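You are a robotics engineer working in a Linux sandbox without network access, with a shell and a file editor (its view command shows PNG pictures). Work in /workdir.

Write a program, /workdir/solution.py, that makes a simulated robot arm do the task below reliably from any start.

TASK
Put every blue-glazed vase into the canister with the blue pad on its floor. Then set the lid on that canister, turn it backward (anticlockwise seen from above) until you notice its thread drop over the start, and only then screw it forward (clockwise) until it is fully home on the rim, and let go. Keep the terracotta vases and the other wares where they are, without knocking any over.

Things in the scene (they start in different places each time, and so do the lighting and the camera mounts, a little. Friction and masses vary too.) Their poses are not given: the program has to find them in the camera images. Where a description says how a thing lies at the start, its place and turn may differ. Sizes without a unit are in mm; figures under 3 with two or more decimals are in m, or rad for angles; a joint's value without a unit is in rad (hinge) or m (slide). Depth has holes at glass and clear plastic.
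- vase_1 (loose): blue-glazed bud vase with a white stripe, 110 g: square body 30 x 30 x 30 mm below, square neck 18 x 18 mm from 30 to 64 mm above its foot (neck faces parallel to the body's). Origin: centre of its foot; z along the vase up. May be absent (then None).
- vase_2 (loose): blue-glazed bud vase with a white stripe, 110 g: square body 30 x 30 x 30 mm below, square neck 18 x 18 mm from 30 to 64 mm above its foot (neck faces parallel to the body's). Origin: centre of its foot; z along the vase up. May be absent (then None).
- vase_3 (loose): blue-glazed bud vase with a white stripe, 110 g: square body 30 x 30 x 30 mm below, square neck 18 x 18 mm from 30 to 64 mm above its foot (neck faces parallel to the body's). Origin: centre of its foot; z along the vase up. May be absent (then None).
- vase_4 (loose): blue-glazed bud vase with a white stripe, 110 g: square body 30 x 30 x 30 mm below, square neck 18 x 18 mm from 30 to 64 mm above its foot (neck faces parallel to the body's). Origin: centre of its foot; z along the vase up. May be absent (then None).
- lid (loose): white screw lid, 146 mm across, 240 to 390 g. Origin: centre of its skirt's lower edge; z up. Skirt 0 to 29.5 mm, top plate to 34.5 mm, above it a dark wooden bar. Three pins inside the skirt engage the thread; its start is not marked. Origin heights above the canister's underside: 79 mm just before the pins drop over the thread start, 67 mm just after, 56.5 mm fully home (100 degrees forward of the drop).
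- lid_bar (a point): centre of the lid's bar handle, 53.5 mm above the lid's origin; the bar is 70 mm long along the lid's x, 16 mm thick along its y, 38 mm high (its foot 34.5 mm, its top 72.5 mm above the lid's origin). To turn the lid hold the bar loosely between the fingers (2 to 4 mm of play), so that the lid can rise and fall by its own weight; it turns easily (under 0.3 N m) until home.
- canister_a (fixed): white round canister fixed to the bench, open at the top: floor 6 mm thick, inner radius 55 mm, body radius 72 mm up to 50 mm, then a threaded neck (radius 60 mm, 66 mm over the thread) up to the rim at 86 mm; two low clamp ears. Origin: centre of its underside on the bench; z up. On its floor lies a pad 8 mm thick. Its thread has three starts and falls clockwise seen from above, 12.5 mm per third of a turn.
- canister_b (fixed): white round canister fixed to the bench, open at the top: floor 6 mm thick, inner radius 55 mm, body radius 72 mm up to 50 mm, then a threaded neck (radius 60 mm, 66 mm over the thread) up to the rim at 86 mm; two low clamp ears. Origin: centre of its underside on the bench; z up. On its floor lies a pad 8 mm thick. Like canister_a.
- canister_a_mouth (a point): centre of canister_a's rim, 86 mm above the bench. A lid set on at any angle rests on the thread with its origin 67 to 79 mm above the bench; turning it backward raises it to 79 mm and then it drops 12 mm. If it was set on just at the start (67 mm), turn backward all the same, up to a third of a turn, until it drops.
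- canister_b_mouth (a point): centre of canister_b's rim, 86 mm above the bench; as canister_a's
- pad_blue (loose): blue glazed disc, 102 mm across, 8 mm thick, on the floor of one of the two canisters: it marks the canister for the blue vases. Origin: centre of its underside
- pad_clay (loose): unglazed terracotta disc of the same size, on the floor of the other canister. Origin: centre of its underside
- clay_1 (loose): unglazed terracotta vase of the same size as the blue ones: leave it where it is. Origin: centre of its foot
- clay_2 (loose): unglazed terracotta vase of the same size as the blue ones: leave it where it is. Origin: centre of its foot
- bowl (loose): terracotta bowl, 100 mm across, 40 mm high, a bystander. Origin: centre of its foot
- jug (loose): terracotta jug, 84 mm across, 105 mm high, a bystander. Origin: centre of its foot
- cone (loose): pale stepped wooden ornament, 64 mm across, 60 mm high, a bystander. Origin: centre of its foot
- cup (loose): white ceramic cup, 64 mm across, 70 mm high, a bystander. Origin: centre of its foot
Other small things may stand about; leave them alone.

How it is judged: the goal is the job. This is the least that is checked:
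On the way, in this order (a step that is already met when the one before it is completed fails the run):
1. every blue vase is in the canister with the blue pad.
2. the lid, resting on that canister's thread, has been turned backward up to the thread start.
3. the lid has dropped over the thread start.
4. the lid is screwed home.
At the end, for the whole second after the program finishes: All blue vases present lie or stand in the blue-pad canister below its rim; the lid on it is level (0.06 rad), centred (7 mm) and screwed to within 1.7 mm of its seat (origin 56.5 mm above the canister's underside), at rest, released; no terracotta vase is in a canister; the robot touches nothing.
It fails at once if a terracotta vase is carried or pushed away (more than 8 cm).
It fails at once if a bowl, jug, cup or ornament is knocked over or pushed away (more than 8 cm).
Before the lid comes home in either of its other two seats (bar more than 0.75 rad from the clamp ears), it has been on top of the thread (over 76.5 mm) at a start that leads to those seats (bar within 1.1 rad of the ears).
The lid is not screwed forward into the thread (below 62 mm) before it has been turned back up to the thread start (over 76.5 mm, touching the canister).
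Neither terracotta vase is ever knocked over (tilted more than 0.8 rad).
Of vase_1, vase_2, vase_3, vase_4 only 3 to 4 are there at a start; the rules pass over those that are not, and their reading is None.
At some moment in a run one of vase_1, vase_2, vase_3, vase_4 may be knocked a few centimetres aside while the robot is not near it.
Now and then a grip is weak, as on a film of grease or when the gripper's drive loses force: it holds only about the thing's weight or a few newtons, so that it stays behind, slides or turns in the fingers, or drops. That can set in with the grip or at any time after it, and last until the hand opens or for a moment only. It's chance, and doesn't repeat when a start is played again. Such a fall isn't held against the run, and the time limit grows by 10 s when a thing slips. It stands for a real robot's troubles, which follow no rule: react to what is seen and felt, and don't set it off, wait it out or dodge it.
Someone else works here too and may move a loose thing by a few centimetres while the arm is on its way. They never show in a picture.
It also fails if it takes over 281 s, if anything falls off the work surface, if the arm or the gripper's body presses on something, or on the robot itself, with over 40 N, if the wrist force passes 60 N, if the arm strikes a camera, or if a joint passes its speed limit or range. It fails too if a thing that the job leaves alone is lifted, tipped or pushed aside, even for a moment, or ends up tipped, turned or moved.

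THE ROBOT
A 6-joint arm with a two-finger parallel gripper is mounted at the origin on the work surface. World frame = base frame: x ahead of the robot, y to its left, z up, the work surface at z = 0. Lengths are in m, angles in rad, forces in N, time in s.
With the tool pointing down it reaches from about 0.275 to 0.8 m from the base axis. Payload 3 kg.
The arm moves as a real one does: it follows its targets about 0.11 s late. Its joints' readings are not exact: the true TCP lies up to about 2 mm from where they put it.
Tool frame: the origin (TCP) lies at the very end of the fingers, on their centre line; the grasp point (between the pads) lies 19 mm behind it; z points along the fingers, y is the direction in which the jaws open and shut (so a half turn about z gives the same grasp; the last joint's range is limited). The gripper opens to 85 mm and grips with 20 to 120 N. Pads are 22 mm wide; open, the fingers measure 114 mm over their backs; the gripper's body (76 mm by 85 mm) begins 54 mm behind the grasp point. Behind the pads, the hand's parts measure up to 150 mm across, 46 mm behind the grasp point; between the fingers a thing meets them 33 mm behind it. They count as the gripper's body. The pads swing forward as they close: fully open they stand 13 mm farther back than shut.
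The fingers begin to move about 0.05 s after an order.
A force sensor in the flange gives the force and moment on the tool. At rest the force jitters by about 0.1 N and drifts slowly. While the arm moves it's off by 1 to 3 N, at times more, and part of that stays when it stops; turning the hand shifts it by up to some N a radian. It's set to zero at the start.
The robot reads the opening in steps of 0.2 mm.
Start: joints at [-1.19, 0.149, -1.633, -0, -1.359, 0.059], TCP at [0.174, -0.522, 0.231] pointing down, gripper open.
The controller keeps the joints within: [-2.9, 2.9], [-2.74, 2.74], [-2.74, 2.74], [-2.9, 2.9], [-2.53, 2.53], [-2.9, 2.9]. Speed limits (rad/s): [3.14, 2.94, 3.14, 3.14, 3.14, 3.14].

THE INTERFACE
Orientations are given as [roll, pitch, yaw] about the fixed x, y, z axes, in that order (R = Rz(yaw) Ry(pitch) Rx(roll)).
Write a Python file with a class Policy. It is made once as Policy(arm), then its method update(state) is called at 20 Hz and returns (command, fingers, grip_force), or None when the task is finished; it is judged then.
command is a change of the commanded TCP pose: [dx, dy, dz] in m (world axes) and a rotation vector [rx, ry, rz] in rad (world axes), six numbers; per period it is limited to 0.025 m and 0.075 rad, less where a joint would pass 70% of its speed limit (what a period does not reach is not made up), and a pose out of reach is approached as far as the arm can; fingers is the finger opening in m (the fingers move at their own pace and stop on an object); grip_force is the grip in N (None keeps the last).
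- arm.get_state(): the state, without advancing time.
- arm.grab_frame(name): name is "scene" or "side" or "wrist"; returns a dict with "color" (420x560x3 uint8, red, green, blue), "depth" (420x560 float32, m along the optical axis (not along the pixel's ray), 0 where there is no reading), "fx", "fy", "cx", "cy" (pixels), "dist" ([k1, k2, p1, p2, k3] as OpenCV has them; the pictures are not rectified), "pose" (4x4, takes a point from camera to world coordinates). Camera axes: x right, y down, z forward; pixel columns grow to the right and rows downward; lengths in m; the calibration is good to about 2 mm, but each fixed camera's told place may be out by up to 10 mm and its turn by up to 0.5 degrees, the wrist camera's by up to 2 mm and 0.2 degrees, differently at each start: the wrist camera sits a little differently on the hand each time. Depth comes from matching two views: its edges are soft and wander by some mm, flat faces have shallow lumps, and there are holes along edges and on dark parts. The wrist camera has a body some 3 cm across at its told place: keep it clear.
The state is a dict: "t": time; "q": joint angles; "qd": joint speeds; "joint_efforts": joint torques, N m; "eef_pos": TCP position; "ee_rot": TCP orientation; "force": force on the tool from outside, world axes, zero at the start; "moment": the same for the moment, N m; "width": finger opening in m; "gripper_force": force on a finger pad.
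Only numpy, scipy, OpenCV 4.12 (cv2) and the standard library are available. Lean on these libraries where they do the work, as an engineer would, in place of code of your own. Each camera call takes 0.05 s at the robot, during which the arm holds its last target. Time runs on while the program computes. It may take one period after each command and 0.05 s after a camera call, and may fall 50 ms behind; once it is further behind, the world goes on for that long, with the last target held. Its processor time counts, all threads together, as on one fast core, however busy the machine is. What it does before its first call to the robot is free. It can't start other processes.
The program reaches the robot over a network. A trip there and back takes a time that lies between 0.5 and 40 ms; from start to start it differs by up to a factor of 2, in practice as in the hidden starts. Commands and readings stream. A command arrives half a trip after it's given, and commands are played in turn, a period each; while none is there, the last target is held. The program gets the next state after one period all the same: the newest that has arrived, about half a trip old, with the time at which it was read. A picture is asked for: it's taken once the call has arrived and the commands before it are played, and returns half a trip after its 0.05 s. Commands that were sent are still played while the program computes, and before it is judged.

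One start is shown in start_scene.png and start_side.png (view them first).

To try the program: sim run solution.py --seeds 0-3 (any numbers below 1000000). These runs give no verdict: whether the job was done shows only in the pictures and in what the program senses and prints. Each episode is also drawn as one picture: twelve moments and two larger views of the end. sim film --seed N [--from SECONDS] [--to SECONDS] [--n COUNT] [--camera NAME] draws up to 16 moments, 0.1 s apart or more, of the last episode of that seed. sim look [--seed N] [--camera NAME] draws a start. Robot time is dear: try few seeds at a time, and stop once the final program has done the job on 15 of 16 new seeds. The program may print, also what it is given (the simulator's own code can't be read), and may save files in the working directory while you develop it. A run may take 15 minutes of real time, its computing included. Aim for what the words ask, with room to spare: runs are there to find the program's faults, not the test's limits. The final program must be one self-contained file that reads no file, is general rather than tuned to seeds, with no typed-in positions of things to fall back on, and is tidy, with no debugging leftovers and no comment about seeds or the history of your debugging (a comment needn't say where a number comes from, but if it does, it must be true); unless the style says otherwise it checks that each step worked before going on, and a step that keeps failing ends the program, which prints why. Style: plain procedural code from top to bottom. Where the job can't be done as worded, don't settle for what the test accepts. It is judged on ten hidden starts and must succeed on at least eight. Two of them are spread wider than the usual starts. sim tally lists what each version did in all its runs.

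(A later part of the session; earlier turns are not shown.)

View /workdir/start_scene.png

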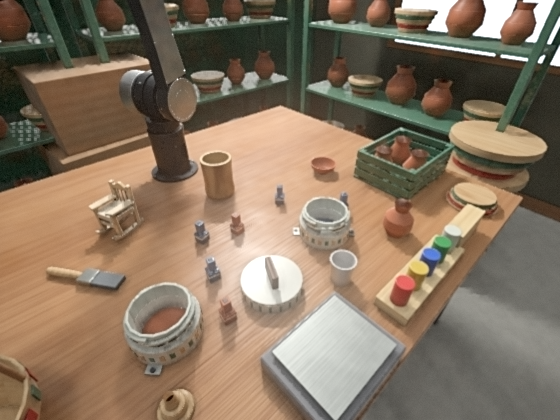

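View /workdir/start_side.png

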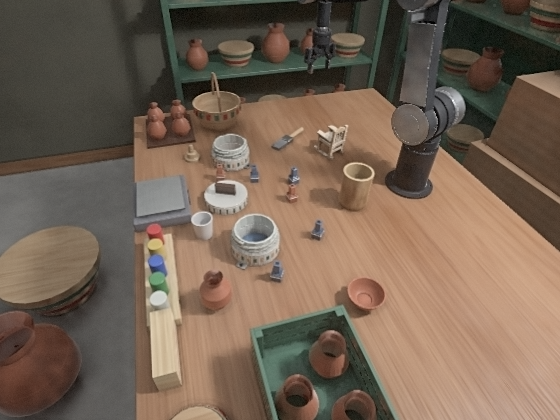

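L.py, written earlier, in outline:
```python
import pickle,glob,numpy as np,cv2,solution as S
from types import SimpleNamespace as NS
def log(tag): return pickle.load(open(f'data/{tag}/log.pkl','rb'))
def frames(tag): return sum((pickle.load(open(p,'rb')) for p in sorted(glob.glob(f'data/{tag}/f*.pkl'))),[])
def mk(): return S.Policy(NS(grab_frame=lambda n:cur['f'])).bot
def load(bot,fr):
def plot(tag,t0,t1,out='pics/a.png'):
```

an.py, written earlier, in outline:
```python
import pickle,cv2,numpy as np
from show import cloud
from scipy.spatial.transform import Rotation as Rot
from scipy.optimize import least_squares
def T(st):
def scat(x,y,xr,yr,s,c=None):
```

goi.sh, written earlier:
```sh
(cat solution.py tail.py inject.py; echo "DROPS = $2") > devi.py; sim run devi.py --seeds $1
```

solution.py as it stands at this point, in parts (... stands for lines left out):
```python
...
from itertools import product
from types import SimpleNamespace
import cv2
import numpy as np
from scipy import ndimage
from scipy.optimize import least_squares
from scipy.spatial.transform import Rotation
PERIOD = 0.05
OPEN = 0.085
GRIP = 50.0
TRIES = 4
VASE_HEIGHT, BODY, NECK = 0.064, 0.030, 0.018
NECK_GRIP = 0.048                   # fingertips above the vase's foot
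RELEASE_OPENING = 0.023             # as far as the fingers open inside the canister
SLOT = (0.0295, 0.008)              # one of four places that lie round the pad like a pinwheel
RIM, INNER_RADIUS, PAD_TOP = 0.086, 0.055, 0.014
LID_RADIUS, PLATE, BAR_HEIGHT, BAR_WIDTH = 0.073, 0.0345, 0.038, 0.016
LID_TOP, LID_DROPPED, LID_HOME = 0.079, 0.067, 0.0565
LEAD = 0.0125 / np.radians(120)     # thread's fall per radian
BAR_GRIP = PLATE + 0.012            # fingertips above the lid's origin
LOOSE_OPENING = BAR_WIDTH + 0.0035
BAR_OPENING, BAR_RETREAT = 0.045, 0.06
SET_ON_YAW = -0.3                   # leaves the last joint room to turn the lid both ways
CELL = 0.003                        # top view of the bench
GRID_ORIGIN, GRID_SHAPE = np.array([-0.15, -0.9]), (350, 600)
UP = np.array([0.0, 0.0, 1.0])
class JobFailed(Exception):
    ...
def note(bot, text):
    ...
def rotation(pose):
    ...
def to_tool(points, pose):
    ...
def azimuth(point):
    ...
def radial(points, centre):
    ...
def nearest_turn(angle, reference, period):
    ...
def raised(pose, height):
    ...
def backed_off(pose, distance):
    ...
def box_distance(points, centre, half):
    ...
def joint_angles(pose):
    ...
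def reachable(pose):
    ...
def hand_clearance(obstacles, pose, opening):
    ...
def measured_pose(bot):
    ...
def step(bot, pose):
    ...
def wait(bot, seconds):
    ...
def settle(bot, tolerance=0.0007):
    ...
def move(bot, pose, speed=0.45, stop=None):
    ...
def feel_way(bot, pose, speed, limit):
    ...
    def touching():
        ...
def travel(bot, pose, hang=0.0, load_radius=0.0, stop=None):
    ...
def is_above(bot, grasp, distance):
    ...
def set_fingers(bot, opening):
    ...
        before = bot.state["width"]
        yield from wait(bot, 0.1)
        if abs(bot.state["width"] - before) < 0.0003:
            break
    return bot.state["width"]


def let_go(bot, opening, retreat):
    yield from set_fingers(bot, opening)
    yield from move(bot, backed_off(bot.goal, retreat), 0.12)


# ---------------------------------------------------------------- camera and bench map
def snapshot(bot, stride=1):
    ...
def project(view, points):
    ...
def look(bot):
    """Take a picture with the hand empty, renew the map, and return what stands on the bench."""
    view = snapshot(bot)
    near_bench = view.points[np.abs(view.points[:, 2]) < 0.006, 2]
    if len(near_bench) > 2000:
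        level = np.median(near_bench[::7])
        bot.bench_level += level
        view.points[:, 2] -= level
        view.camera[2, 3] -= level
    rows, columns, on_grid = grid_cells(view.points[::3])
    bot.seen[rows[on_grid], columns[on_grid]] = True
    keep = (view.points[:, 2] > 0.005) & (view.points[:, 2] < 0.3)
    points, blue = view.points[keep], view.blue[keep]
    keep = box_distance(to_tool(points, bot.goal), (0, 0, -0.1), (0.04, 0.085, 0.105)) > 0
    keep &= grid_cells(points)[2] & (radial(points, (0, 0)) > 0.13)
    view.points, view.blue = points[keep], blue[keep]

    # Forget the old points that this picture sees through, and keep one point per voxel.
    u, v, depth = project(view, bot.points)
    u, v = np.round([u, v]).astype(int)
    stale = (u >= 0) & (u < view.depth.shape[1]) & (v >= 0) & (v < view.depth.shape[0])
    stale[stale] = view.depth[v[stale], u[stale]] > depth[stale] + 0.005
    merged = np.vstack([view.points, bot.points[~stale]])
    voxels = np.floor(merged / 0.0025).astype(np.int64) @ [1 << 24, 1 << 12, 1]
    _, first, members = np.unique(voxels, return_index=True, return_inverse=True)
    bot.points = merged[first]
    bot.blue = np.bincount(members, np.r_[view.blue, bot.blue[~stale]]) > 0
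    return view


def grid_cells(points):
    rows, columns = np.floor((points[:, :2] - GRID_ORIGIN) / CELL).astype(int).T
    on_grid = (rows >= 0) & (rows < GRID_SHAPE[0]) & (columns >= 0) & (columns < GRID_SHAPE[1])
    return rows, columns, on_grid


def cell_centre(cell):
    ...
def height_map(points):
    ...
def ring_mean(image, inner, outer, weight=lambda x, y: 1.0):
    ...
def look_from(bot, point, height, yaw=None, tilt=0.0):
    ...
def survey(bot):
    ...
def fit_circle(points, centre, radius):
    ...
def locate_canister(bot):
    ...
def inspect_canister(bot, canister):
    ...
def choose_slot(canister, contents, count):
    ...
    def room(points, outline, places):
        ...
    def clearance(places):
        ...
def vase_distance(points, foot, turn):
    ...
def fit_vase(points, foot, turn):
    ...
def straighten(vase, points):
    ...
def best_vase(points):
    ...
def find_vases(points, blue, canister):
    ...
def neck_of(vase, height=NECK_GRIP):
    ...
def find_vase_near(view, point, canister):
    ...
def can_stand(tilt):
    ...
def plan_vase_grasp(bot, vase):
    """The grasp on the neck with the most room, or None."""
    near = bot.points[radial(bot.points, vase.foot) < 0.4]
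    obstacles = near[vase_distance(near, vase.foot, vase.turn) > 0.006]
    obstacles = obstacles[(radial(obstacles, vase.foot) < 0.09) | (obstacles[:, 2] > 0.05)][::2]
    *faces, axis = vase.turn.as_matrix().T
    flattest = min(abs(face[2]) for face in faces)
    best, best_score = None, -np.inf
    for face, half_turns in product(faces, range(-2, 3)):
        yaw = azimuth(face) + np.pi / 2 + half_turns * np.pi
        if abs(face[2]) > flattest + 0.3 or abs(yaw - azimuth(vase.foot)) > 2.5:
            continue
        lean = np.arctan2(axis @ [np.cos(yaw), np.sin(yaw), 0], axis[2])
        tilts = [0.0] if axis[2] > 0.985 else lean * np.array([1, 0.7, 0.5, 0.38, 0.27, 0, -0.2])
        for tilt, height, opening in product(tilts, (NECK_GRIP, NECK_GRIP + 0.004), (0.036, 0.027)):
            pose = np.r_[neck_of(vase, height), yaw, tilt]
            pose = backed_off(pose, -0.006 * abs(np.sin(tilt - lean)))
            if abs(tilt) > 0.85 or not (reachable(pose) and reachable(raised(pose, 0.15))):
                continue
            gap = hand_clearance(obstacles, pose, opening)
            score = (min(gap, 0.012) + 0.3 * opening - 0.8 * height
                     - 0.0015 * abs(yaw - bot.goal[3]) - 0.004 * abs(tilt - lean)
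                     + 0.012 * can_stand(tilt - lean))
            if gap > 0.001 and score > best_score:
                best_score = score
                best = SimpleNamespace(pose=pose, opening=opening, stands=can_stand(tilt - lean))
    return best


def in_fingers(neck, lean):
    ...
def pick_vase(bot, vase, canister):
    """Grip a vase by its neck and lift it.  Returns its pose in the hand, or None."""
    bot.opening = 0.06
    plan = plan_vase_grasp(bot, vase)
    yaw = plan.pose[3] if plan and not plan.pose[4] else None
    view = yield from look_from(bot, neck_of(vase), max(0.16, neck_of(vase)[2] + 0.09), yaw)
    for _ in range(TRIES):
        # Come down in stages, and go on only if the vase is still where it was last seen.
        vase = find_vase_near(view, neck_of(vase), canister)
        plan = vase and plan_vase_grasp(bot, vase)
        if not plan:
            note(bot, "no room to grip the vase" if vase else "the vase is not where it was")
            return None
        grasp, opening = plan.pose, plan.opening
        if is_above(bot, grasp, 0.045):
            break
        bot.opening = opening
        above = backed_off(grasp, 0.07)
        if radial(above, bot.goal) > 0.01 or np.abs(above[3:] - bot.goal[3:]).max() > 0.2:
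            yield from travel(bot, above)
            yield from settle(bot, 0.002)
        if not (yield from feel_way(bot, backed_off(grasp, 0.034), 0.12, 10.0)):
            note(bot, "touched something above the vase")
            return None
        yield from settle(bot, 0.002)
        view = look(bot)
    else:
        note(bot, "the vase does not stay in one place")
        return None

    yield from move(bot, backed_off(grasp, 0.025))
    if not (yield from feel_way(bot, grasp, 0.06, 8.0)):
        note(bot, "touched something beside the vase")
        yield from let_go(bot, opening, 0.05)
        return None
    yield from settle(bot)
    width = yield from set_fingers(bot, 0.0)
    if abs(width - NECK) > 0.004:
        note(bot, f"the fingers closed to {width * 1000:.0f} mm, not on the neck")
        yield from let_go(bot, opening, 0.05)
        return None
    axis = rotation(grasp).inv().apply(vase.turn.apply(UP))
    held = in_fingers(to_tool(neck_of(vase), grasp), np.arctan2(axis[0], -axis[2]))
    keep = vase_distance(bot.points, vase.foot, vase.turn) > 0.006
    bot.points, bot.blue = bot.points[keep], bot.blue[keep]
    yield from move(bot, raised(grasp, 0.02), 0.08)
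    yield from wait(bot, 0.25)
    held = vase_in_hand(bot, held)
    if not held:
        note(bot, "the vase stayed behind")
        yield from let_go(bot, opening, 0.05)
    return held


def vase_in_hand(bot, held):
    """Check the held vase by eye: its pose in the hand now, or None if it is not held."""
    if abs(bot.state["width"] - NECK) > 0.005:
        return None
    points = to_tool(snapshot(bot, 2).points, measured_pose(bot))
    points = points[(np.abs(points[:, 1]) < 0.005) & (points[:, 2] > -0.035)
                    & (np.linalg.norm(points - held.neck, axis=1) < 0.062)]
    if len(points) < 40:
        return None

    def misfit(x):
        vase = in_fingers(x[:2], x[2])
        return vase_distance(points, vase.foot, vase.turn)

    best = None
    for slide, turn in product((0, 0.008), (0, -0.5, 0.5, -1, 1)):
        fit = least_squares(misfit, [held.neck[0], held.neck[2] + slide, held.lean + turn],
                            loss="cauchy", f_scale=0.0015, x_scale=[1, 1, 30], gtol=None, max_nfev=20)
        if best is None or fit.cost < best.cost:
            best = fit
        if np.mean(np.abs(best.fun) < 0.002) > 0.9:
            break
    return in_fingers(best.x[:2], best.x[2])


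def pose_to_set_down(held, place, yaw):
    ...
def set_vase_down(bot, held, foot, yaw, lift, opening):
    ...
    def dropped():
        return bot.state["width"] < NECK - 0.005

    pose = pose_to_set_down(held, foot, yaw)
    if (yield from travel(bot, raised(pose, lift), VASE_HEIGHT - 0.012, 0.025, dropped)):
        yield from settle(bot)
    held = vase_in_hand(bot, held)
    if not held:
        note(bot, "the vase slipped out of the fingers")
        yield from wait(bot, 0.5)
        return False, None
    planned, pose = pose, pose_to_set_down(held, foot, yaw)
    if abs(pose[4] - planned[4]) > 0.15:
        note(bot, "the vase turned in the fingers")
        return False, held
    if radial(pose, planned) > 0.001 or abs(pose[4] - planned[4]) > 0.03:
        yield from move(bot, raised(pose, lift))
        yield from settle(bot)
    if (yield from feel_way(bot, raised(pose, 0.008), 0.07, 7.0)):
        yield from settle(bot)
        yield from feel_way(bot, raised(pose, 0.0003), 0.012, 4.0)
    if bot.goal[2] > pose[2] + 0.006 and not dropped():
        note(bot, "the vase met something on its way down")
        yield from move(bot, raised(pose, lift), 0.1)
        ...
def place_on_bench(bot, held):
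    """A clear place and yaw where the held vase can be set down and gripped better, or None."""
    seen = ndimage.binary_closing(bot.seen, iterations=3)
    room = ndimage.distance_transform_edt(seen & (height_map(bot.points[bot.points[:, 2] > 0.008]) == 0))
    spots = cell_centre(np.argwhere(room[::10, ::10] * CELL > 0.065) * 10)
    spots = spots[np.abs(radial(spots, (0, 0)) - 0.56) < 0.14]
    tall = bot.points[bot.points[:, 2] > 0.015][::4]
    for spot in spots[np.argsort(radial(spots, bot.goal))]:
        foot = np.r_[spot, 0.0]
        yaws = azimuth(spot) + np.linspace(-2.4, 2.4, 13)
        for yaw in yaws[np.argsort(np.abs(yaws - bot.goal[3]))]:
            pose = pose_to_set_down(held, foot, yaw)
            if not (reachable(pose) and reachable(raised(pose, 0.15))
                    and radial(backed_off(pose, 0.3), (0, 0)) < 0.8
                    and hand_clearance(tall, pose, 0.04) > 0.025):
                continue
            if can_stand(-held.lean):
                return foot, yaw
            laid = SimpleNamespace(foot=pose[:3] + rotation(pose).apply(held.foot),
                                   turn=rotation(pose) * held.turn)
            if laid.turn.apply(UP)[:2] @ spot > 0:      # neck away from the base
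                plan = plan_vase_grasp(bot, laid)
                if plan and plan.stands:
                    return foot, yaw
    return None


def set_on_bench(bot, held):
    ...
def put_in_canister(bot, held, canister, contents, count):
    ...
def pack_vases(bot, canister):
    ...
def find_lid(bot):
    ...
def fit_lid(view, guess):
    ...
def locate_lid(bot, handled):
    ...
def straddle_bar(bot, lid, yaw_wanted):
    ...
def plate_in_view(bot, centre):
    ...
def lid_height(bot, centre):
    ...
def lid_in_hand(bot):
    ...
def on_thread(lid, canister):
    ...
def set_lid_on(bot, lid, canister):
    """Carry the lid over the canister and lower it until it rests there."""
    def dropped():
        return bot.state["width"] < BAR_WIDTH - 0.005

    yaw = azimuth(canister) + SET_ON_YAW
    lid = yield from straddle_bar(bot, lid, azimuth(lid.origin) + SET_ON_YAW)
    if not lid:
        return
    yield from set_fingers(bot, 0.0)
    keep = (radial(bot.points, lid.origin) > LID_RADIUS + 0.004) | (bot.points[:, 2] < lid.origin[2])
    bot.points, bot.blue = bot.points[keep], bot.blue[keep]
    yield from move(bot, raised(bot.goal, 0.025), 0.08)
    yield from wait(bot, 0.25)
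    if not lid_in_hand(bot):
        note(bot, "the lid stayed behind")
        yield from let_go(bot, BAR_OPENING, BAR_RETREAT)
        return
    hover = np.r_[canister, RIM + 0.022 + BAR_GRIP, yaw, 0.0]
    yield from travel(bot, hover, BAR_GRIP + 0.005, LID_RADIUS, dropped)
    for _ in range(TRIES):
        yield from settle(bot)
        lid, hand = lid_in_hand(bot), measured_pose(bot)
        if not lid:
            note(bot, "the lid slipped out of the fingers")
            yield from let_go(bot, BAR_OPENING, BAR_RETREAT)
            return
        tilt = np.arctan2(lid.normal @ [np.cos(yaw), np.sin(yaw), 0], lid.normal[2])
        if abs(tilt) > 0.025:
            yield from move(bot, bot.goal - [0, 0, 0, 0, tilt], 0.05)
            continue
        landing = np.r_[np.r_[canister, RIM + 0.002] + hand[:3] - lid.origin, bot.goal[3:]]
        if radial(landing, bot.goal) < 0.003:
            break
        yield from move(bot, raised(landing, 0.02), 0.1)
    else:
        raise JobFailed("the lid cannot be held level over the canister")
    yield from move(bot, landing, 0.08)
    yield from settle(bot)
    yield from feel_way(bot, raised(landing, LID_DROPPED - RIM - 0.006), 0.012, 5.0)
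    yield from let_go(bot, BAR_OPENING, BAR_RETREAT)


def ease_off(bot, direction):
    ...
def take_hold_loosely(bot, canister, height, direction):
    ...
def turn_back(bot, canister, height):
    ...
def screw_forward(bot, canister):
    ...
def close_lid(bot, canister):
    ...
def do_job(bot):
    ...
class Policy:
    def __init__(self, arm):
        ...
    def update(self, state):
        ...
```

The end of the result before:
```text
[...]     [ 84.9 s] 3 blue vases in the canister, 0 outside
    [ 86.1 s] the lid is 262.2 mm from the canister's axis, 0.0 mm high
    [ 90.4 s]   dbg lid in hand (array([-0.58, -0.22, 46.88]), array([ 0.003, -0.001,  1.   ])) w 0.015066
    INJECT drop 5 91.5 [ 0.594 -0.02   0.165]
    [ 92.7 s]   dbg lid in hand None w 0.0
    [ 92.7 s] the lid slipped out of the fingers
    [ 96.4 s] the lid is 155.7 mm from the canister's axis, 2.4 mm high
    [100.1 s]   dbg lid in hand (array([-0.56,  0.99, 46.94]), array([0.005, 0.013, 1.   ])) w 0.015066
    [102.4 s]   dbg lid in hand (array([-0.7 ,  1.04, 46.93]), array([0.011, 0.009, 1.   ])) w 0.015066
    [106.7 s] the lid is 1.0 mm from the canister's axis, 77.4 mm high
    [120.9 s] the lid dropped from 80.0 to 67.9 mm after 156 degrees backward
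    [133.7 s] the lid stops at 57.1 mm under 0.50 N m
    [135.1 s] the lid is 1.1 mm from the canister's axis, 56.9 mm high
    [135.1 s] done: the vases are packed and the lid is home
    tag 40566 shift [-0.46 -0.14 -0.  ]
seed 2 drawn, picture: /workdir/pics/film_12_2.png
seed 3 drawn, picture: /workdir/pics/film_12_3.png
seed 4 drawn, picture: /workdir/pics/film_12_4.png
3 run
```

```bash
cd /workdir; python3 -c "
from L import *
F=frames('75536');G=frames('41517');H=frames('40566')
sheet([f for f in F if 45<f[2]['t']<60][:5]+[f for f in F if 77<f[2]['t']][:3]+[f for f in G if 78<f[2]['t']][:6]+[f for f in H if 92<f[2]['t']][:2],'pics/c.png')
for f in F:
    if 45<f[2]['t']<60: print(f[0],f[2]['t'],f[3]*[1e3,1e3,1e3,1,1])
from an import scat
ims=[];bot=mk()
for f in [f for f in F+G if f[0]=='vase_in_hand' and f[2]['t']>80]:
    load(bot,f);P=S.to_tool(S.snapshot(bot,2).points,S.measured_pose(bot));P=P[abs(P[:,1])<.005]*1e3
    ims.append(scat(P[:,0],-P[:,2],(-60,80),(-80,60),4))
cv2.imwrite('pics/a.png',np.hstack(ims))
"
```

```text
look 45.8083 [ 535.2  -170.77  160.      0.      0.  ]
look 48.7833 [ 534.53 -170.75   42.96   -1.1     0.  ]
look 52.25 [ 533.39 -166.43   41.94   -1.11   -0.31]
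look 55.6417 [ 535.48 -170.88   43.12   -1.08    0.  ]
look 59.1 [ 533.15 -166.34   42.05   -1.09   -0.31]
```

View /workdir/pics/c.png

View /workdir/pics/a.png

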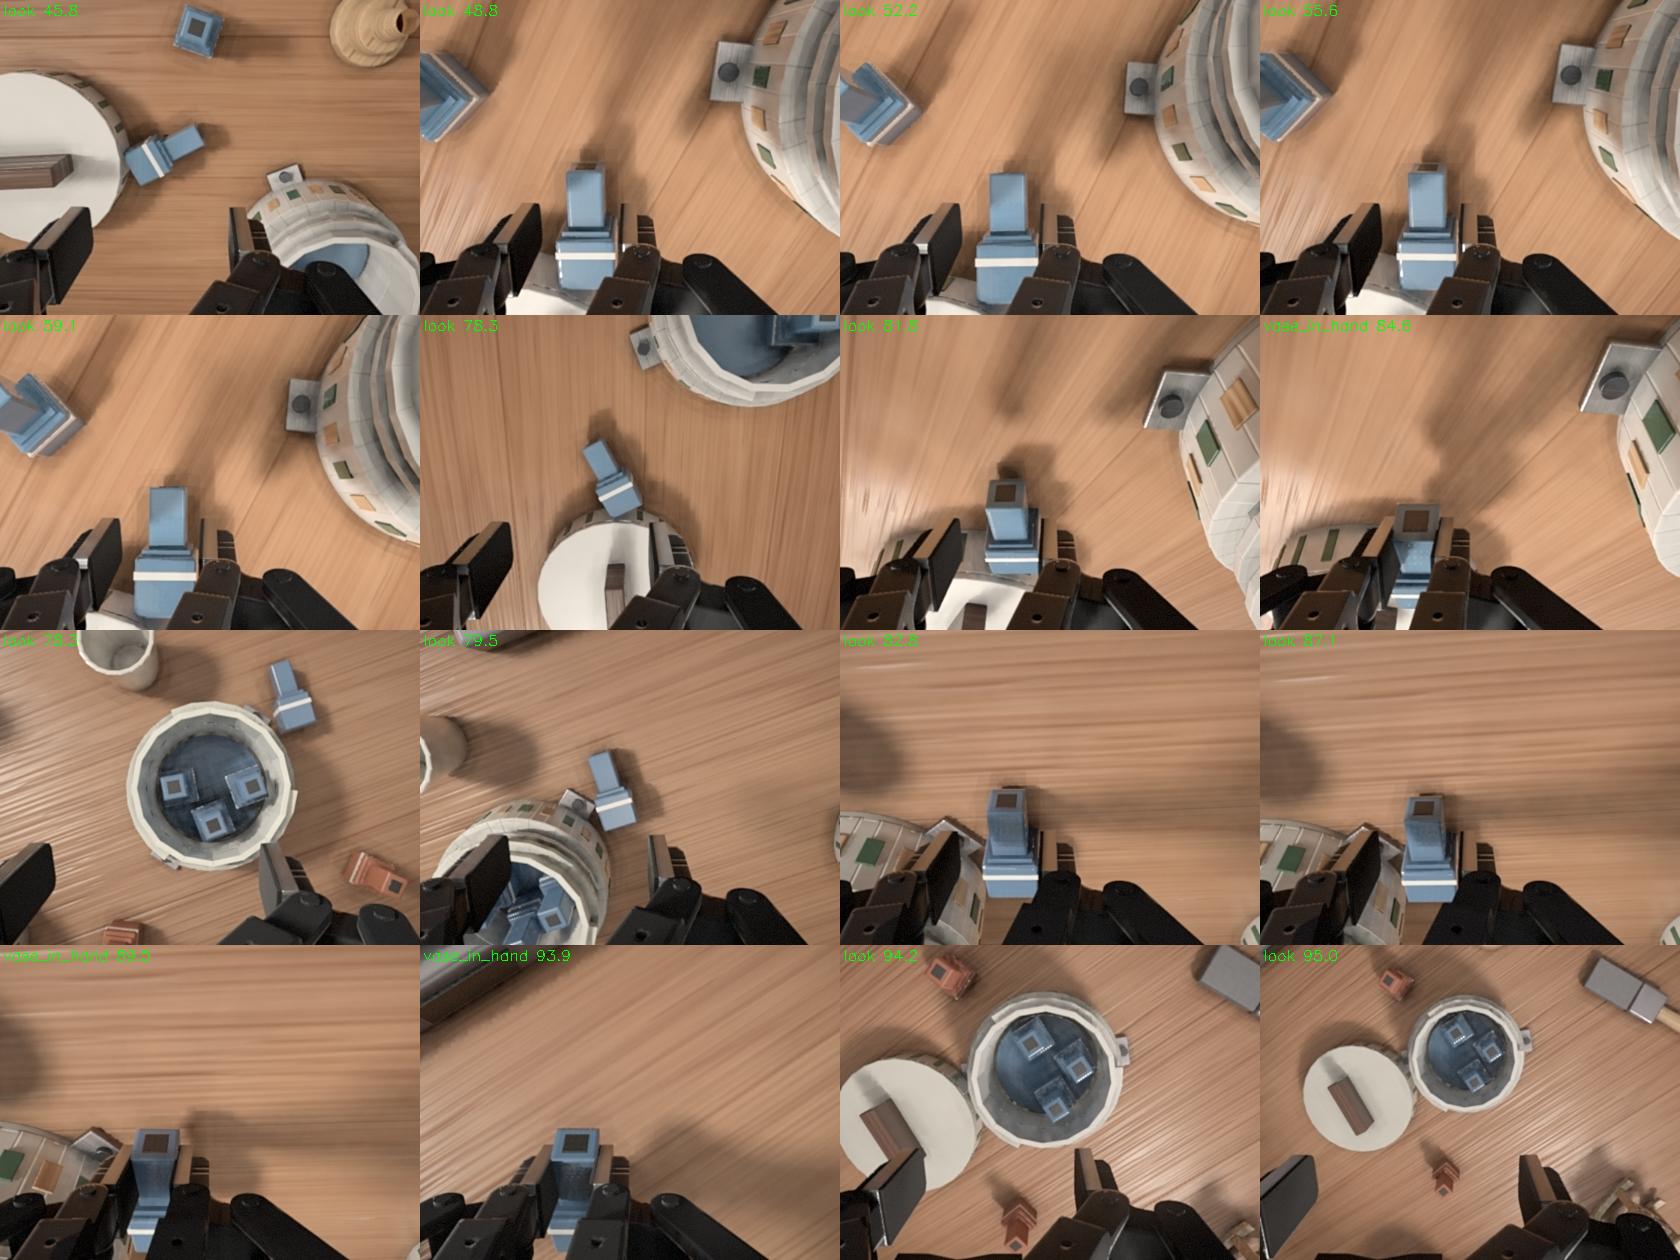

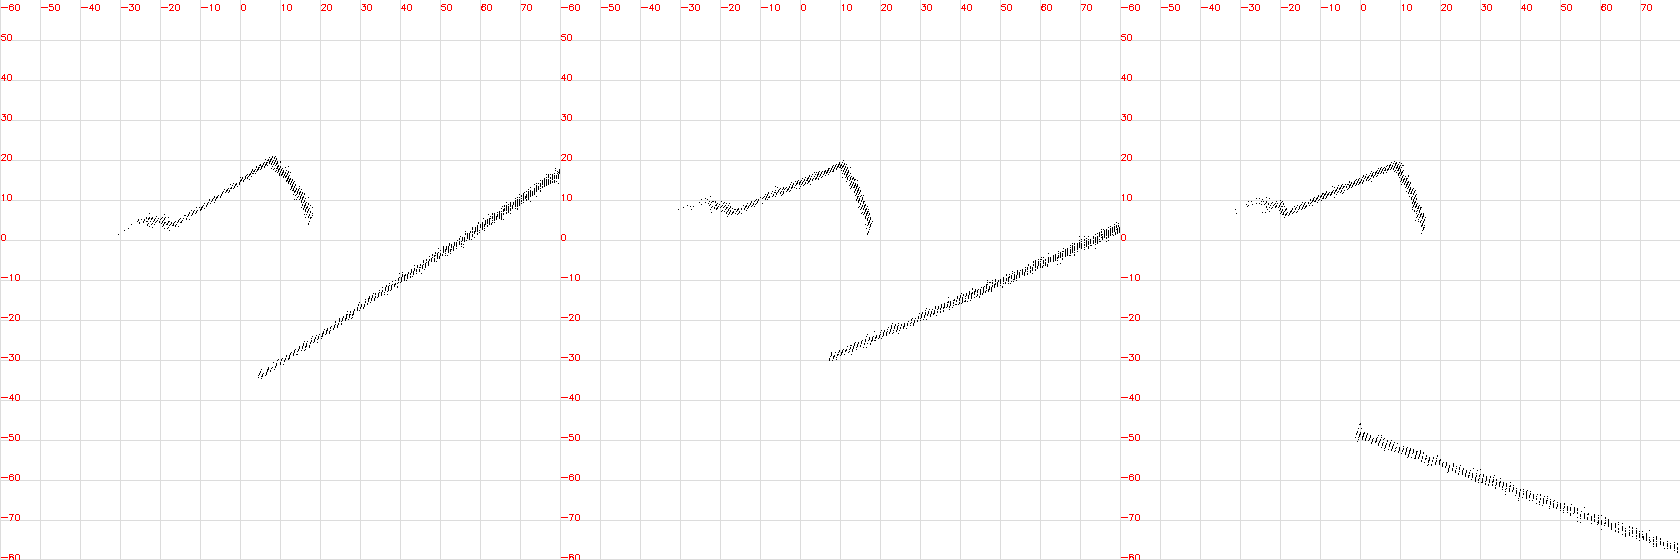

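```bash
cd /workdir; python3 -c "
from L import *
for s,g,o in log('41517'):
    if 51.8<s['t']<54.6: print('%.2f'%s['t'],(s['eef_pos']-g[:3])*1e3,'%.1f %.2f'%(g[2]*1e3,g[3]),s['force'],'%.1f %.1f'%(s['width']*1e3,s['gripper_force']))
F=frames('75536');bot=mk()
from an import scat
ims=[]
for f in F:
    if f[0]=='look' and f[2]['t']<56:
        load(bot,f);v=S.look(bot)
        if f[2]['t']>45:
            va=S.find_vase_near(v,np.array([.535,-.17]),np.array([.45,-.28]));print(va.foot*1e3,va.turn.apply(S.UP),S.plan_vase_grasp(bot,va))
            d=S.vase_distance(bot.points,va.foot,va.turn);k=(d>.006)&(d<.04)
            Q=S.to_tool(bot.points[k],np.r_[S.neck_of(va)[:2],0,-1.1,0])*1e3
            c=np.where(bot.blue[k,None],[255,0,0],[0,0,0])
            ims.append(np.vstack([scat(Q[:,0],Q[:,1],(-60,40),(-50,50),4,c),scat(Q[:,1],-Q[:,2],(-50,50),(0,60),4,c)]))
cv2.imwrite('pics/a.png',np.hstack(ims))
"
```

View /workdir/pics/a.png

```text
51.85 [-0.04  0.28  6.39] 75.3 -1.57 [-0.29 -0.53 -2.43] 16.6 51.0
51.90 [-0.05  0.29  5.68] 73.8 -1.57 [ 0.17 -1.13 -1.78] 16.6 51.0
51.95 [-0.05  0.31  4.96] 72.6 -1.57 [ 0.13 -0.95 -1.64] 16.6 51.0
52.00 [-0.05  0.32  4.19] 71.6 -1.57 [-0.06  0.17 -1.84] 16.6 51.0
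52.05 [-0.05  0.33  3.41] 70.9 -1.57 [ 0.75 -0.15 -1.12] 16.6 51.0
52.10 [-0.06  0.34  2.6 ] 70.5 -1.57 [ 0.3  -0.68 -1.23] 16.6 51.0
52.15 [-0.06  0.35  1.78] 70.4 -1.57 [ 0.12 -0.45 -1.89] 16.6 51.0
52.20 [-0.06  0.36  1.1 ] 70.4 -1.57 [ 0.11 -0.44 -1.89] 16.6 51.0
52.25 [-0.05  0.36  0.68] 70.4 -1.57 [ 0.15 -0.28 -2.22] 16.6 51.0
52.30 [-0.01  0.14  0.54] 70.4 -1.57 [ 0.32 -0.07 -1.92] 16.6 51.0
52.35 [ 0.06 -0.13  0.56] 70.4 -1.57 [ 0.38 -0.57 -2.05] 16.6 51.0
52.40 [ 0.08 -0.17  0.57] 70.4 -1.57 [-0.01 -0.74 -2.08] 16.6 51.0
52.45 [ 0.09 -0.17  0.57] 70.4 -1.57 [-0.05 -0.54 -2.29] 16.6 51.0
52.50 [ 0.1  -0.17  0.57] 70.4 -1.57 [-0.01 -0.45 -1.98] 16.6 51.0
52.55 [ 0.1  -0.17  0.61] 70.3 -1.57 [ 0.05 -0.05 -2.11] 16.6 51.0
52.60 [ 0.1  -0.17  0.74] 70.2 -1.57 [ 0.05 -0.4  -1.97] 16.6 51.0
52.65 [ 0.11 -0.17  0.95] 70.0 -1.57 [-0.14 -0.53 -1.65] 16.6 51.0
52.70 [ 0.15 -0.17  1.24] 69.7 -1.57 [ 0.04 -0.87 -1.77] 16.6 51.0
52.75 [ 0.23 -0.16  1.6 ] 69.4 -1.57 [-0.01 -0.73 -1.41] 16.6 51.0
52.80 [ 0.35 -0.16  2.02] 68.9 -1.57 [ 0.34 -0.67 -1.77] 16.6 51.0
52.85 [ 0.5  -0.15  2.42] 68.5 -1.57 [ 0.39 -0.58 -1.58] 16.6 51.0
52.90 [ 0.55 -0.15  2.51] 67.9 -1.57 [ 0.25 -0.68 -1.16] 16.6 51.0
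52.95 [ 0.35 -0.16  2.33] 67.4 -1.57 [-0.13 -0.65 -1.35] 16.6 51.0
53.00 [-0.01 -0.18  2.05] 66.8 -1.57 [ 0.24 -1.05 -1.74] 16.6 51.0
53.05 [-0.22 -0.19  1.91] 66.2 -1.57 [-0.5  -0.44 -1.66] 16.6 51.0
53.10 [-0.25 -0.19  1.9 ] 65.7 -1.57 [ 0.05 -0.44 -1.57] 16.6 51.0
53.15 [-0.17 -0.19  1.95] 65.1 -1.57 [-0.21 -0.88 -1.83] 16.6 51.0
53.20 [-0.09 -0.18  1.98] 64.6 -1.57 [ 0.21 -0.91 -2.3 ] 16.6 51.0
53.25 [-0.03 -0.18  1.96] 64.1 -1.57 [ 0.24 -0.35 -1.41] 16.6 51.0
53.30 [-0.01 -0.18  1.87] 63.7 -1.57 [-0.08 -0.28 -1.71] 16.6 51.0
53.35 [-0.   -0.18  1.74] 63.3 -1.57 [ 0.23  0.17 -1.14] 16.6 51.0
53.40 [ 0.   -0.18  1.56] 63.1 -1.57 [-0.  -0.1 -1.4] 16.6 51.0
53.45 [ 0.01 -0.18  1.36] 62.9 -1.57 [ 0.04 -0.42 -1.97] 16.6 51.0
53.50 [ 0.01 -0.18  1.14] 62.7 -1.57 [-0.08 -0.68 -2.51] 16.6 51.0
53.55 [ 0.02 -0.17  0.9 ] 62.7 -1.57 [-0.13 -0.66 -2.44] 16.6 51.0
53.60 [ 0.02 -0.17  0.7 ] 62.7 -1.57 [ 0.23 -0.86 -2.31] 16.6 51.0
53.65 [ 0.03 -0.18  0.58] 62.7 -1.57 [-0.27 -0.84 -2.  ] 16.6 51.0
53.70 [ 0.03 -0.17  0.53] 62.7 -1.57 [-0.05 -0.72 -1.87] 16.6 51.0
53.75 [ 0.04 -0.17  0.52] 62.7 -1.57 [-0.05 -0.79 -1.97] 16.6 51.0
53.80 [ 0.06 -0.24  0.54] 62.7 -1.57 [-0.18 -0.83 -2.17] 16.6 51.0
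53.85 [ 0.12 -0.51  0.6 ] 62.7 -1.57 [-0.16 -0.86 -0.76] 22.1 0.0
53.90 [ 0.12 -0.58  0.61] 62.7 -1.57 [ 0.13 -0.92 -0.94] 23.1 0.0
53.95 [ 0.12 -0.58  0.61] 62.7 -1.57 [-0.09 -0.29 -0.88] 23.1 0.0
54.00 [ 0.12 -0.58  0.6 ] 62.7 -1.57 [-0.14 -0.76 -0.83] 23.1 0.0
54.05 [ 0.12 -0.59 -0.16] 63.4 -1.57 [-0.32 -0.83 -0.29] 23.1 0.0
54.10 [ 0.12 -0.58 -2.41] 65.7 -1.57 [-0.14 -0.69 -1.04] 23.1 0.0
54.15 [ 0.12 -0.58 -5.99] 69.3 -1.57 [-0.28 -0.95 -0.8 ] 23.1 0.0
54.20 [  0.12  -0.58 -10.65] 73.9 -1.57 [ 0.03 -0.62 -0.85] 23.1 0.0
54.25 [ -0.04  -0.59 -16.06] 79.4 -1.57 [ 0.27 -1.21 -0.73] 23.1 0.0
54.30 [ -1.59  -0.66 -21.05] 85.2 -1.57 [ 1.52 -0.95 -0.85] 23.1 0.0
54.35 [ -3.9   -0.78 -24.14] 91.0 -1.57 [ 0.25 -0.59 -2.06] 23.1 0.1
54.40 [ -4.99  -0.83 -24.5 ] 96.4 -1.57 [-1.02 -0.34 -2.16] 23.1 0.0
54.45 [ -4.3   -0.8  -22.17] 101.1 -1.57 [ 0.01 -1.13 -1.73] 23.1 0.0
54.50 [ -2.8   -0.72 -18.07] 104.7 -1.57 [ 0.27 -1.27 -0.32] 23.1 0.0
54.55 [ -1.4   -0.65 -13.1 ] 106.9 -1.57 [-0.42 -0.38 -0.75] 23.1 0.0
[ 512.56 -128.08   14.97] [ 0.46 -0.89 -0.  ] namespace(pose=array([ 0.53, -0.17,  0.01, -1.1 ,  0.  ]), opening=0.036, stands=np.False_)
[ 514.18 -127.69   15.17] [ 0.44 -0.9  -0.  ] namespace(pose=array([ 0.54, -0.18,  0.01, -1.11, -0.31]), opening=0.036, stands=np.False_)
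[ 513.06 -128.44   15.  ] [ 0.47 -0.88  0.  ] namespace(pose=array([ 0.54, -0.17,  0.01, -1.08,  0.  ]), opening=0.036, stands=np.False_)
[ 513.07 -128.05   15.28] [ 0.46 -0.89 -0.  ] namespace(pose=array([ 0.54, -0.18,  0.01, -1.09, -0.31]), opening=0.036, stands=np.False_)
```

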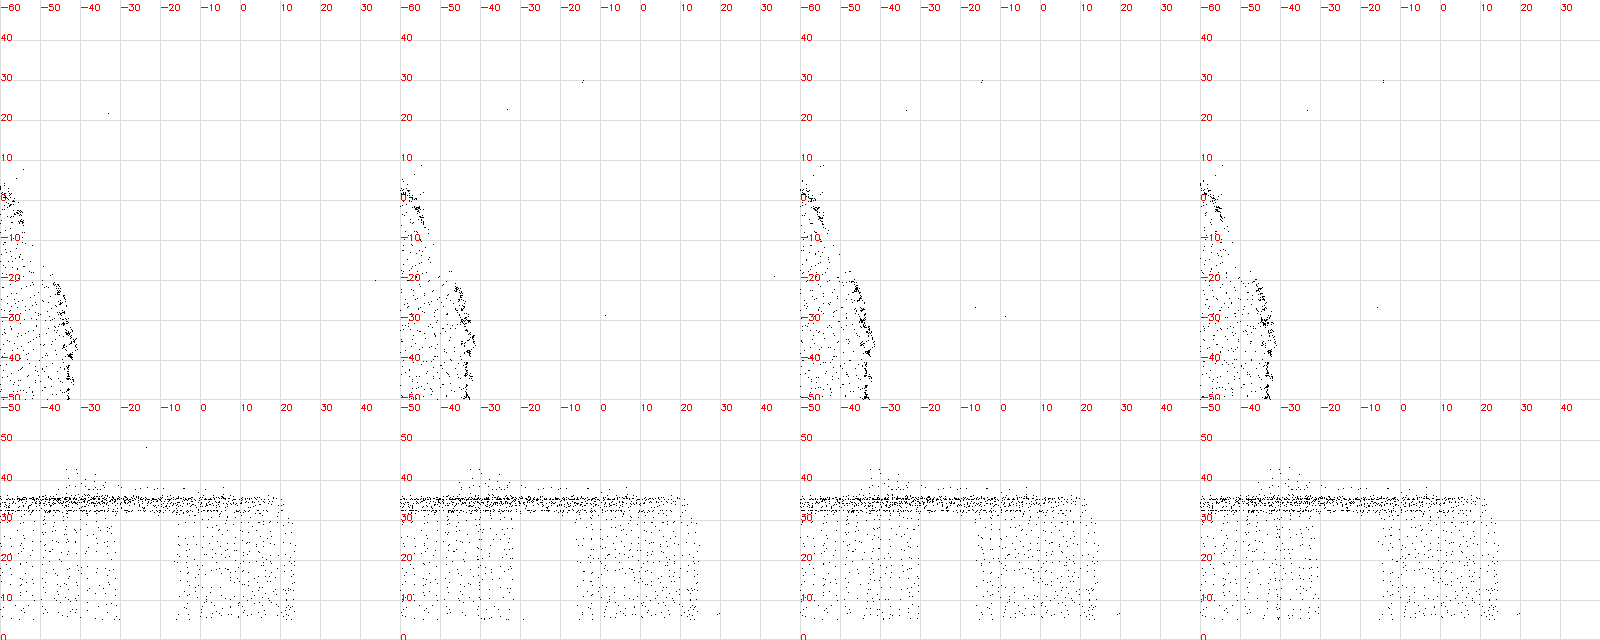

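```bash
cd /workdir; python3 - <<'E'
s=open('solution.py').read()
def rep(a,b):
    global s
    assert s.count(a)==1,a
    s=s.replace(a,b)
def between(a,b,new):
    global s
    i=s.index(a);j=s.index(b,i);s=s[:i]+new+s[j:]
between("def let_go","# -------",'''def draw_away(bot, pose):
    """Reverse out of a tight place.  The joints stick unevenly, so break them loose slowly."""
    change = pose - bot.goal
    yield from move(bot, bot.goal + 0.003 * change / np.linalg.norm(change[:3]), 0.012)
    yield from wait(bot, 0.3)
    yield from move(bot, pose, 0.1)


def let_go(bot, opening, retreat):
    yield from set_fingers(bot, opening)
    yield from draw_away(bot, backed_off(bot.goal, retreat))


''')
rep("move(bot, raised(grasp, 0.02), 0.08)","draw_away(bot, raised(grasp, 0.02))")
rep("move(bot, raised(bot.goal, 0.025), 0.08)","draw_away(bot, raised(bot.goal, 0.025))")
rep("move(bot, raised(pose, lift), 0.1)","draw_away(bot, raised(pose, lift + 0.01))")
between("    merged = np.vstack([view.points","def grid_cells",'''    _, members, counts = np.unique(voxel(view.points, 0.006), return_inverse=True,
                                   return_counts=True)
    solid = counts[members] > 3
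    merged = np.vstack([view.points[solid], bot.points[~stale]])
    _, first, members = np.unique(voxel(merged, 0.0025), return_index=True, return_inverse=True)
    bot.points = merged[first]
    bot.blue = np.bincount(members, np.r_[view.blue[solid], bot.blue[~stale]]) > 0
    return view


def voxel(points, size):
    return np.floor(points / size).astype(np.int64) @ [1 << 24, 1 << 12, 1]


''')
rep("# Forget the old points that this picture sees through, and keep one point per voxel.","# Forget old points that this picture sees through, skip stray new ones, keep one per voxel.")
rep('''                     + 0.012 * can_stand(tilt - lean))''','''                     + 0.012 * can_stand(tilt - lean) + 0.02 * is_above(bot, pose, 0.045))''')
between("    points = to_tool(snapshot(bot, 2)","    if len(points) < 40",'''    points = snapshot(bot, 2).points
    points = to_tool(points[points[:, 2] > 0.008], measured_pose(bot))
    points = points[(np.abs(points[:, 1]) < 0.005) & (points[:, 2] > -0.035)
                    & (np.linalg.norm(points - held.neck, axis=1) < 0.056)]
''')
between("    best = None\n    for slide","        if best is None or",'''    best, low, high = None, [-0.018, -0.018, -2.2], [0.018, 0.018, 2.2]
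    for slide, turn in product((0, 0.008), (0, -0.5, 0.5, -1, 1)):
        start = np.clip([held.neck[0], held.neck[2] + slide, held.lean + turn], low, high)
        fit = least_squares(misfit, start, bounds=(low, high), loss="cauchy", f_scale=0.0015,
                            x_scale=[0.01, 0.01, 0.3], gtol=None, max_nfev=20)
''')
open('solution.py','w').write(s)
E
python3 -c "
from L import *
import time
for tag in ('75536','41517'):
  F=frames(tag);bot=mk()
  for f in F:
    load(bot,f)
    if f[0]=='look': S.look(bot)
    if f[0]=='vase_in_hand':
        h=S.in_fingers([0,0],0) if f[2]['t']<80 else S.in_fingers([0,-.005],1.0)
        r=S.vase_in_hand(bot,h);r2=S.vase_in_hand(bot,S.in_fingers(h.neck-[0,0,.006],h.lean-.5))
        print(f[2]['t'],r.neck*1e3,round(r.lean,3),'|',r2.neck*1e3,round(r2.lean,3))
        if f[2]['t']>80:
          for ln in (r.lean,1.57,-1.57,-1.0,-.7):
            t=time.time();print('  ',ln,S.place_on_bench(bot,S.in_fingers(r.neck,ln)),round(time.time()-t,2))
"
```

```text
25.425 [-0.42  0.    0.44] 0.001 | [-0.42  0.    0.44] 0.001
35.3333 [-0.2   0.    0.39] -0.004 | [-0.2   0.    0.39] -0.004
37.9333 [-0.27  0.    0.37] -0.003 | [-0.27  0.    0.37] -0.003
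68.3333 [-0.35  0.    0.32] -0.01 | [-0.35  0.    0.32] -0.01
71.3333 [-0.37  0.    0.27] -0.008 | [-0.37  0.    0.27] -0.008
84.6 [ 0.25  0.   -4.01] 0.989 | [ 0.25  0.   -4.01] 0.989
   0.9890484583053535 (array([ 0.66, -0.12,  0.  ]), np.float64(1.0227418227892655)) 0.06
   1.57 (array([ 0.66, -0.12,  0.  ]), np.float64(-0.9772581772107343)) 0.21
   -1.57 (array([ 0.66, -0.12,  0.  ]), np.float64(-1.7772581772107343)) 0.26
   -1.0 (array([ 0.66, -0.12,  0.  ]), np.float64(1.4227418227892654)) 0.24
   -0.7 (array([ 0.42, -0.15,  0.  ]), np.float64(1.6612659406917407)) 0.09
23.625 [-0.61  0.    0.42] -0.002 | [-0.61  0.    0.42] -0.002
33.3083 [-0.81  0.    0.42] -0.003 | [-0.81  0.    0.42] -0.003
36.3583 [-0.87  0.    0.46] -0.002 | [-0.87  0.    0.46] -0.002
47.9917 [-0.17  0.    0.35] -0.003 | [-0.17  0.    0.35] -0.003
50.1917 [-0.1   0.    0.38] -0.001 | [-0.1   0.    0.38] -0.001
60.7917 [-0.57  0.    0.44] 0.0 | [-0.57  0.    0.44] 0.0
63.1417 [-0.52  0.    0.35] 0.0 | [-0.52  0.    0.35] 0.0
73.95 [-0.8   0.    0.35] 0.001 | [-0.8   0.    0.35] 0.001
89.5 [-0.01  0.   -4.43] 1.168 | [-0.01  0.   -4.43] 1.168
   1.1678350750889948 (array([ 0.33, -0.36,  0.  ]), np.float64(-2.024508644453071)) 1.12
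   1.57 (array([ 0.6 , -0.15,  0.  ]), np.float64(-0.24204267626057308)) 0.11
   -1.57 (array([ 0.6 , -0.15,  0.  ]), np.float64(1.3579573237394267)) 0.27
   -1.0 (array([ 0.66, -0.18,  0.  ]), np.float64(1.3364361164169618)) 0.28
   -0.7 (array([ 0.6 , -0.15,  0.  ]), np.float64(0.15795732373942684)) 0.02
93.9333 [-1.55  0.   -4.39] 1.164 | [-1.56  0.   -4.39] 1.163
   1.1643408299746394 (array([ 0.33, -0.36,  0.  ]), np.float64(-2.024508644453071)) 1.19
   1.57 (array([ 0.66, -0.18,  0.  ]), np.float64(-1.0635638835830379)) 0.21
   -1.57 (array([ 0.66, -0.18,  0.  ]), np.float64(-1.863563883583038)) 0.22
   -1.0 (array([ 0.66, -0.18,  0.  ]), np.float64(1.3364361164169618)) 0.22
   -0.7 (array([ 0.66, -0.18,  0.  ]), np.float64(-1.4635638835830378)) 0.02
```

```bash
cd /workdir; python3 - <<'E'
s=open('solution.py').read()
def rep(a,b):
    global s
    assert s.count(a)==1,a
    s=s.replace(a,b)
rep('''            if not (reachable(pose) and reachable(raised(pose, 0.15))
                    and radial(backed_off(pose, 0.3), (0, 0)) < 0.8
''','''            rows, columns, on_grid = grid_cells(np.array([backed_off(pose, d) for d in (0.15, 0.3)]))
            if not (on_grid.all() and seen[rows, columns].all()
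                    and reachable(pose) and reachable(raised(pose, 0.15))
''')
open('solution.py','w').write(s)
E
sh goi.sh 2-3 '{1:2.2,5:2.35}'; sh goi.sh 5-6 '{1:3.9,3:2.3}'
```

```text
seed 2: ran (251.42 s, 7.8 s of it while the program computed)
  peaks (forces smoothed over 0.04 s; joint_speed as a share of its limit): {'wrist_N': 16.79, 'joint_speed': 0.51}; upsets: ['vase_1 was moved 19 mm at 19.0 s', 'vase_4 knocked at 55.0 s']
  printed:
    [ 18.1 s] 0 blue vases in the canister, 4 outside
    INJECT drop 1 25.3 [ 0.542 -0.209  0.165]
    [ 25.8 s]   dbg in hand [0. 0. 0.] -0.00 -> None w 0.012648
    [ 25.8 s] the vase slipped out of the fingers
    [ 28.3 s] 0 blue vases in the canister, 4 outside
    [ 35.5 s] setting the vase on the bench to grip it afresh
    [ 46.0 s] 0 blue vases in the canister, 4 outside
    [ 52.1 s]   dbg in hand [0. 0. 0.] 0.00 -> None w 0.0
    [ 52.1 s] the vase stayed behind
    [ 56.2 s] 0 blue vases in the canister, 3 outside
    [ 72.5 s]   dbg slot r 30.6 err [ 0.2 -0.5]
    [ 72.5 s] 1 blue vases in the canister, 3 outside
    INJECT drop 5 80.0 [ 0.388 -0.142  0.167]
    [ 80.5 s]   dbg in hand [-0.8  0.   0.5] -0.00 -> None w 0.012648
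    [ 80.5 s] the vase slipped out of the fingers
    [ 83.1 s] 1 blue vases in the canister, 3 outside
    [ 90.2 s] setting the vase on the bench to grip it afresh
    [100.0 s] 1 blue vases in the canister, 3 outside
    [108.2 s] setting the vase on the bench to grip it afresh
    [122.6 s] 1 blue vases in the canister, 3 outside
    [137.8 s]   dbg slot r 30.6 err [-0.2  1.1]
    [137.8 s] 2 blue vases in the canister, 2 outside
    [148.8 s] setting the vase on the bench to grip it afresh
    [161.7 s] 2 blue vases in the canister, 2 outside
    [178.3 s]   dbg slot r 30.6 err [-1.4  0.2]
    [178.3 s] 3 blue vases in the canister, 1 outside
    [195.6 s]   dbg slot r 30.6 err [ 0.4 -0.9]
    [195.6 s] 4 blue vases in the canister, 0 outside
    [210.5 s] 4 blue vases in the canister, 0 outside
    [211.7 s] the lid is 259.3 mm from the canister's axis, -0.2 mm high
    [216.2 s]   dbg lid in hand (array([-0.58,  0.4 , 47.24]), array([ 0.004, -0.004,  1.   ])) w 0.015066
    [218.9 s]   dbg lid in hand (array([-0.76,  0.16, 47.25]), array([ 0.004, -0.001,  1.   ])) w 0.015066
    [224.6 s] the lid is 0.8 mm from the canister's axis, 67.2 mm high
    [234.2 s] the lid dropped from 78.7 to 68.1 mm after 126 degrees backward
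    [247.6 s] the lid stops at 56.0 mm under 0.69 N m
    [249.8 s] the lid is 1.0 mm from the canister's axis, 56.3 mm high
    [249.8 s] done: the vases are packed and the lid is home
    tag 75536 shift [ 0.86 -0.67 -0.  ]
seed 3: ran (119.47 s, 6.85 s of it while the program computed)
  peaks (forces smoothed over 0.04 s; joint_speed as a share of its limit): {'wrist_N': 17.4, 'joint_speed': 0.45}; upsets: ['vase_1 was moved 25 mm at 13.2 s', 'vase_4 knocked at 34.5 s']
  printed:
    [ 18.2 s] 0 blue vases in the canister, 4 outside
    INJECT drop 1 25.1 [0.446 0.    0.165]
    [ 25.5 s]   dbg in hand [0. 0. 0.] -0.00 -> None w 0.012648
    [ 25.5 s] the vase slipped out of the fingers
    [ 28.1 s] 0 blue vases in the canister, 4 outside
    [ 43.5 s]   dbg slot r 30.6 err [-0.8 -0.3]
    [ 43.5 s] 1 blue vases in the canister, 3 outside
    [ 50.9 s]   dbg in hand [-1.1  0.   0.2] 0.01 -> None w 0.005208
    [ 50.9 s] the vase slipped out of the fingers
    [ 53.8 s] 1 blue vases in the canister, 3 outside
    [ 68.0 s]   dbg slot r 30.6 err [-1.2  0.7]
    [ 68.0 s] 2 blue vases in the canister, 2 outside
    INJECT drop 5 74.8 [0.668 0.196 0.166]
    [ 75.2 s]   dbg in hand [0. 0. 0.] 0.00 -> None w 0.012648
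    [ 75.2 s] the vase slipped out of the fingers
    [ 77.7 s] 2 blue vases in the canister, 2 outside
    [ 93.7 s]   dbg slot r 30.6 err [-1.1  0.5]
    [ 93.7 s] 3 blue vases in the canister, 1 outside
    [ 94.8 s] no room to grip the vase
    [ 97.1 s] 3 blue vases in the canister, 1 outside
    [ 98.3 s] no room to grip the vase
    [100.5 s] 3 blue vases in the canister, 1 outside
    [101.8 s] no room to grip the vase
    [104.0 s] 3 blue vases in the canister, 1 outside
    [105.2 s] no room to grip the vase
    [107.5 s] 3 blue vases in the canister, 1 outside
    [108.7 s] no room to grip the vase
    [111.0 s] 3 blue vases in the canister, 1 outside
    [112.2 s] no room to grip the vase
    [114.4 s] 3 blue vases in the canister, 1 outside
    [115.7 s] no room to grip the vase
    [117.9 s] 3 blue vases in the canister, 1 outside
    [117.9 s] giving up: only 3 blue vases could be put into the canister
    tag 41517 shift [-0.66 -0.06 -0.  ]
seed 2 drawn, picture: /workdir/pics/film_14_2.png
seed 3 drawn, picture: /workdir/pics/film_14_3.png
2 run
seed 5: ran (186.26 s, 6.94 s of it while the program computed)
  peaks (forces smoothed over 0.04 s; joint_speed as a share of its limit): {'wrist_N': 16.13, 'joint_speed': 0.51}; upsets: ['vase_4 knocked at 57.9 s']
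  printed:
    [ 19.0 s] 0 blue vases in the canister, 4 outside
    INJECT drop 1 28.4 [0.515 0.279 0.16 ]
    [ 29.2 s]   dbg in hand [0.6 0.  0.2] -0.00 -> None w 0.0
    [ 29.2 s] the vase slipped out of the fingers
    [ 31.9 s] 1 blue vases in the canister, 3 outside
    [ 48.7 s]   dbg slot r 32.8 err [-0.4 -0.4]
    [ 48.7 s] 2 blue vases in the canister, 2 outside
    INJECT drop 3 56.3 [ 0.499 -0.074  0.164]
    [ 56.7 s]   dbg in hand [0. 0. 0.] -0.00 -> None w 0.012648
    [ 56.7 s] the vase slipped out of the fingers
    [ 59.6 s] 2 blue vases in the canister, 1 outside
    [ 66.3 s] no room to grip the vase
    [ 70.6 s] 2 blue vases in the canister, 2 outside
    [ 79.3 s] setting the vase on the bench to grip it afresh
    [ 95.7 s] 2 blue vases in the canister, 2 outside
    [112.8 s]   dbg slot r 34.4 err [ 0.1 -0.2]
    [112.8 s] 3 blue vases in the canister, 1 outside
    [130.7 s]   dbg slot r 34.4 err [0.1 1.2]
    [130.7 s] 4 blue vases in the canister, 0 outside
    [143.8 s] 4 blue vases in the canister, 0 outside
    [146.4 s] the lid is 637.9 mm from the canister's axis, 0.1 mm high
    [150.6 s]   dbg lid in hand (array([-0.67, -0.4 , 47.03]), array([0.001, 0.   , 1.   ])) w 0.015066
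    [154.4 s]   dbg lid in hand (array([-0.83, -0.15, 47.01]), array([-0.002, -0.001,  1.   ])) w 0.015066
    [160.0 s] the lid is 0.2 mm from the canister's axis, 68.3 mm high
    [169.5 s] the lid dropped from 79.8 to 67.9 mm after 123 degrees backward
    [182.6 s] the lid stops at 56.8 mm under 0.50 N m
    [184.8 s] the lid is 2.2 mm from the canister's axis, 56.7 mm high
    [184.8 s] done: the vases are packed and the lid is home
    tag 72718 shift [-1.65 -0.82 -0.  ]
seed 6: stopped at 29.11 s: the force at the wrist passed 60 N (29.11 s, 0.6 s of it while the program computed)
  peaks (forces smoothed over 0.04 s; joint_speed as a share of its limit): {'wrist_N': 60.72, 'joint_speed': 0.5}; upsets: ['vase_1 knocked at 25.0 s']
  printed:
    [ 18.3 s] 0 blue vases in the canister, 3 outside
    INJECT drop 1 26.9 [0.502 0.038 0.157]
    tag 18252 shift [-0.19 -0.72 -0.  ]
seed 5 drawn, picture: /workdir/pics/film_16_5.png
seed 6 drawn, picture: /workdir/pics/film_16_6.png
2 run
```

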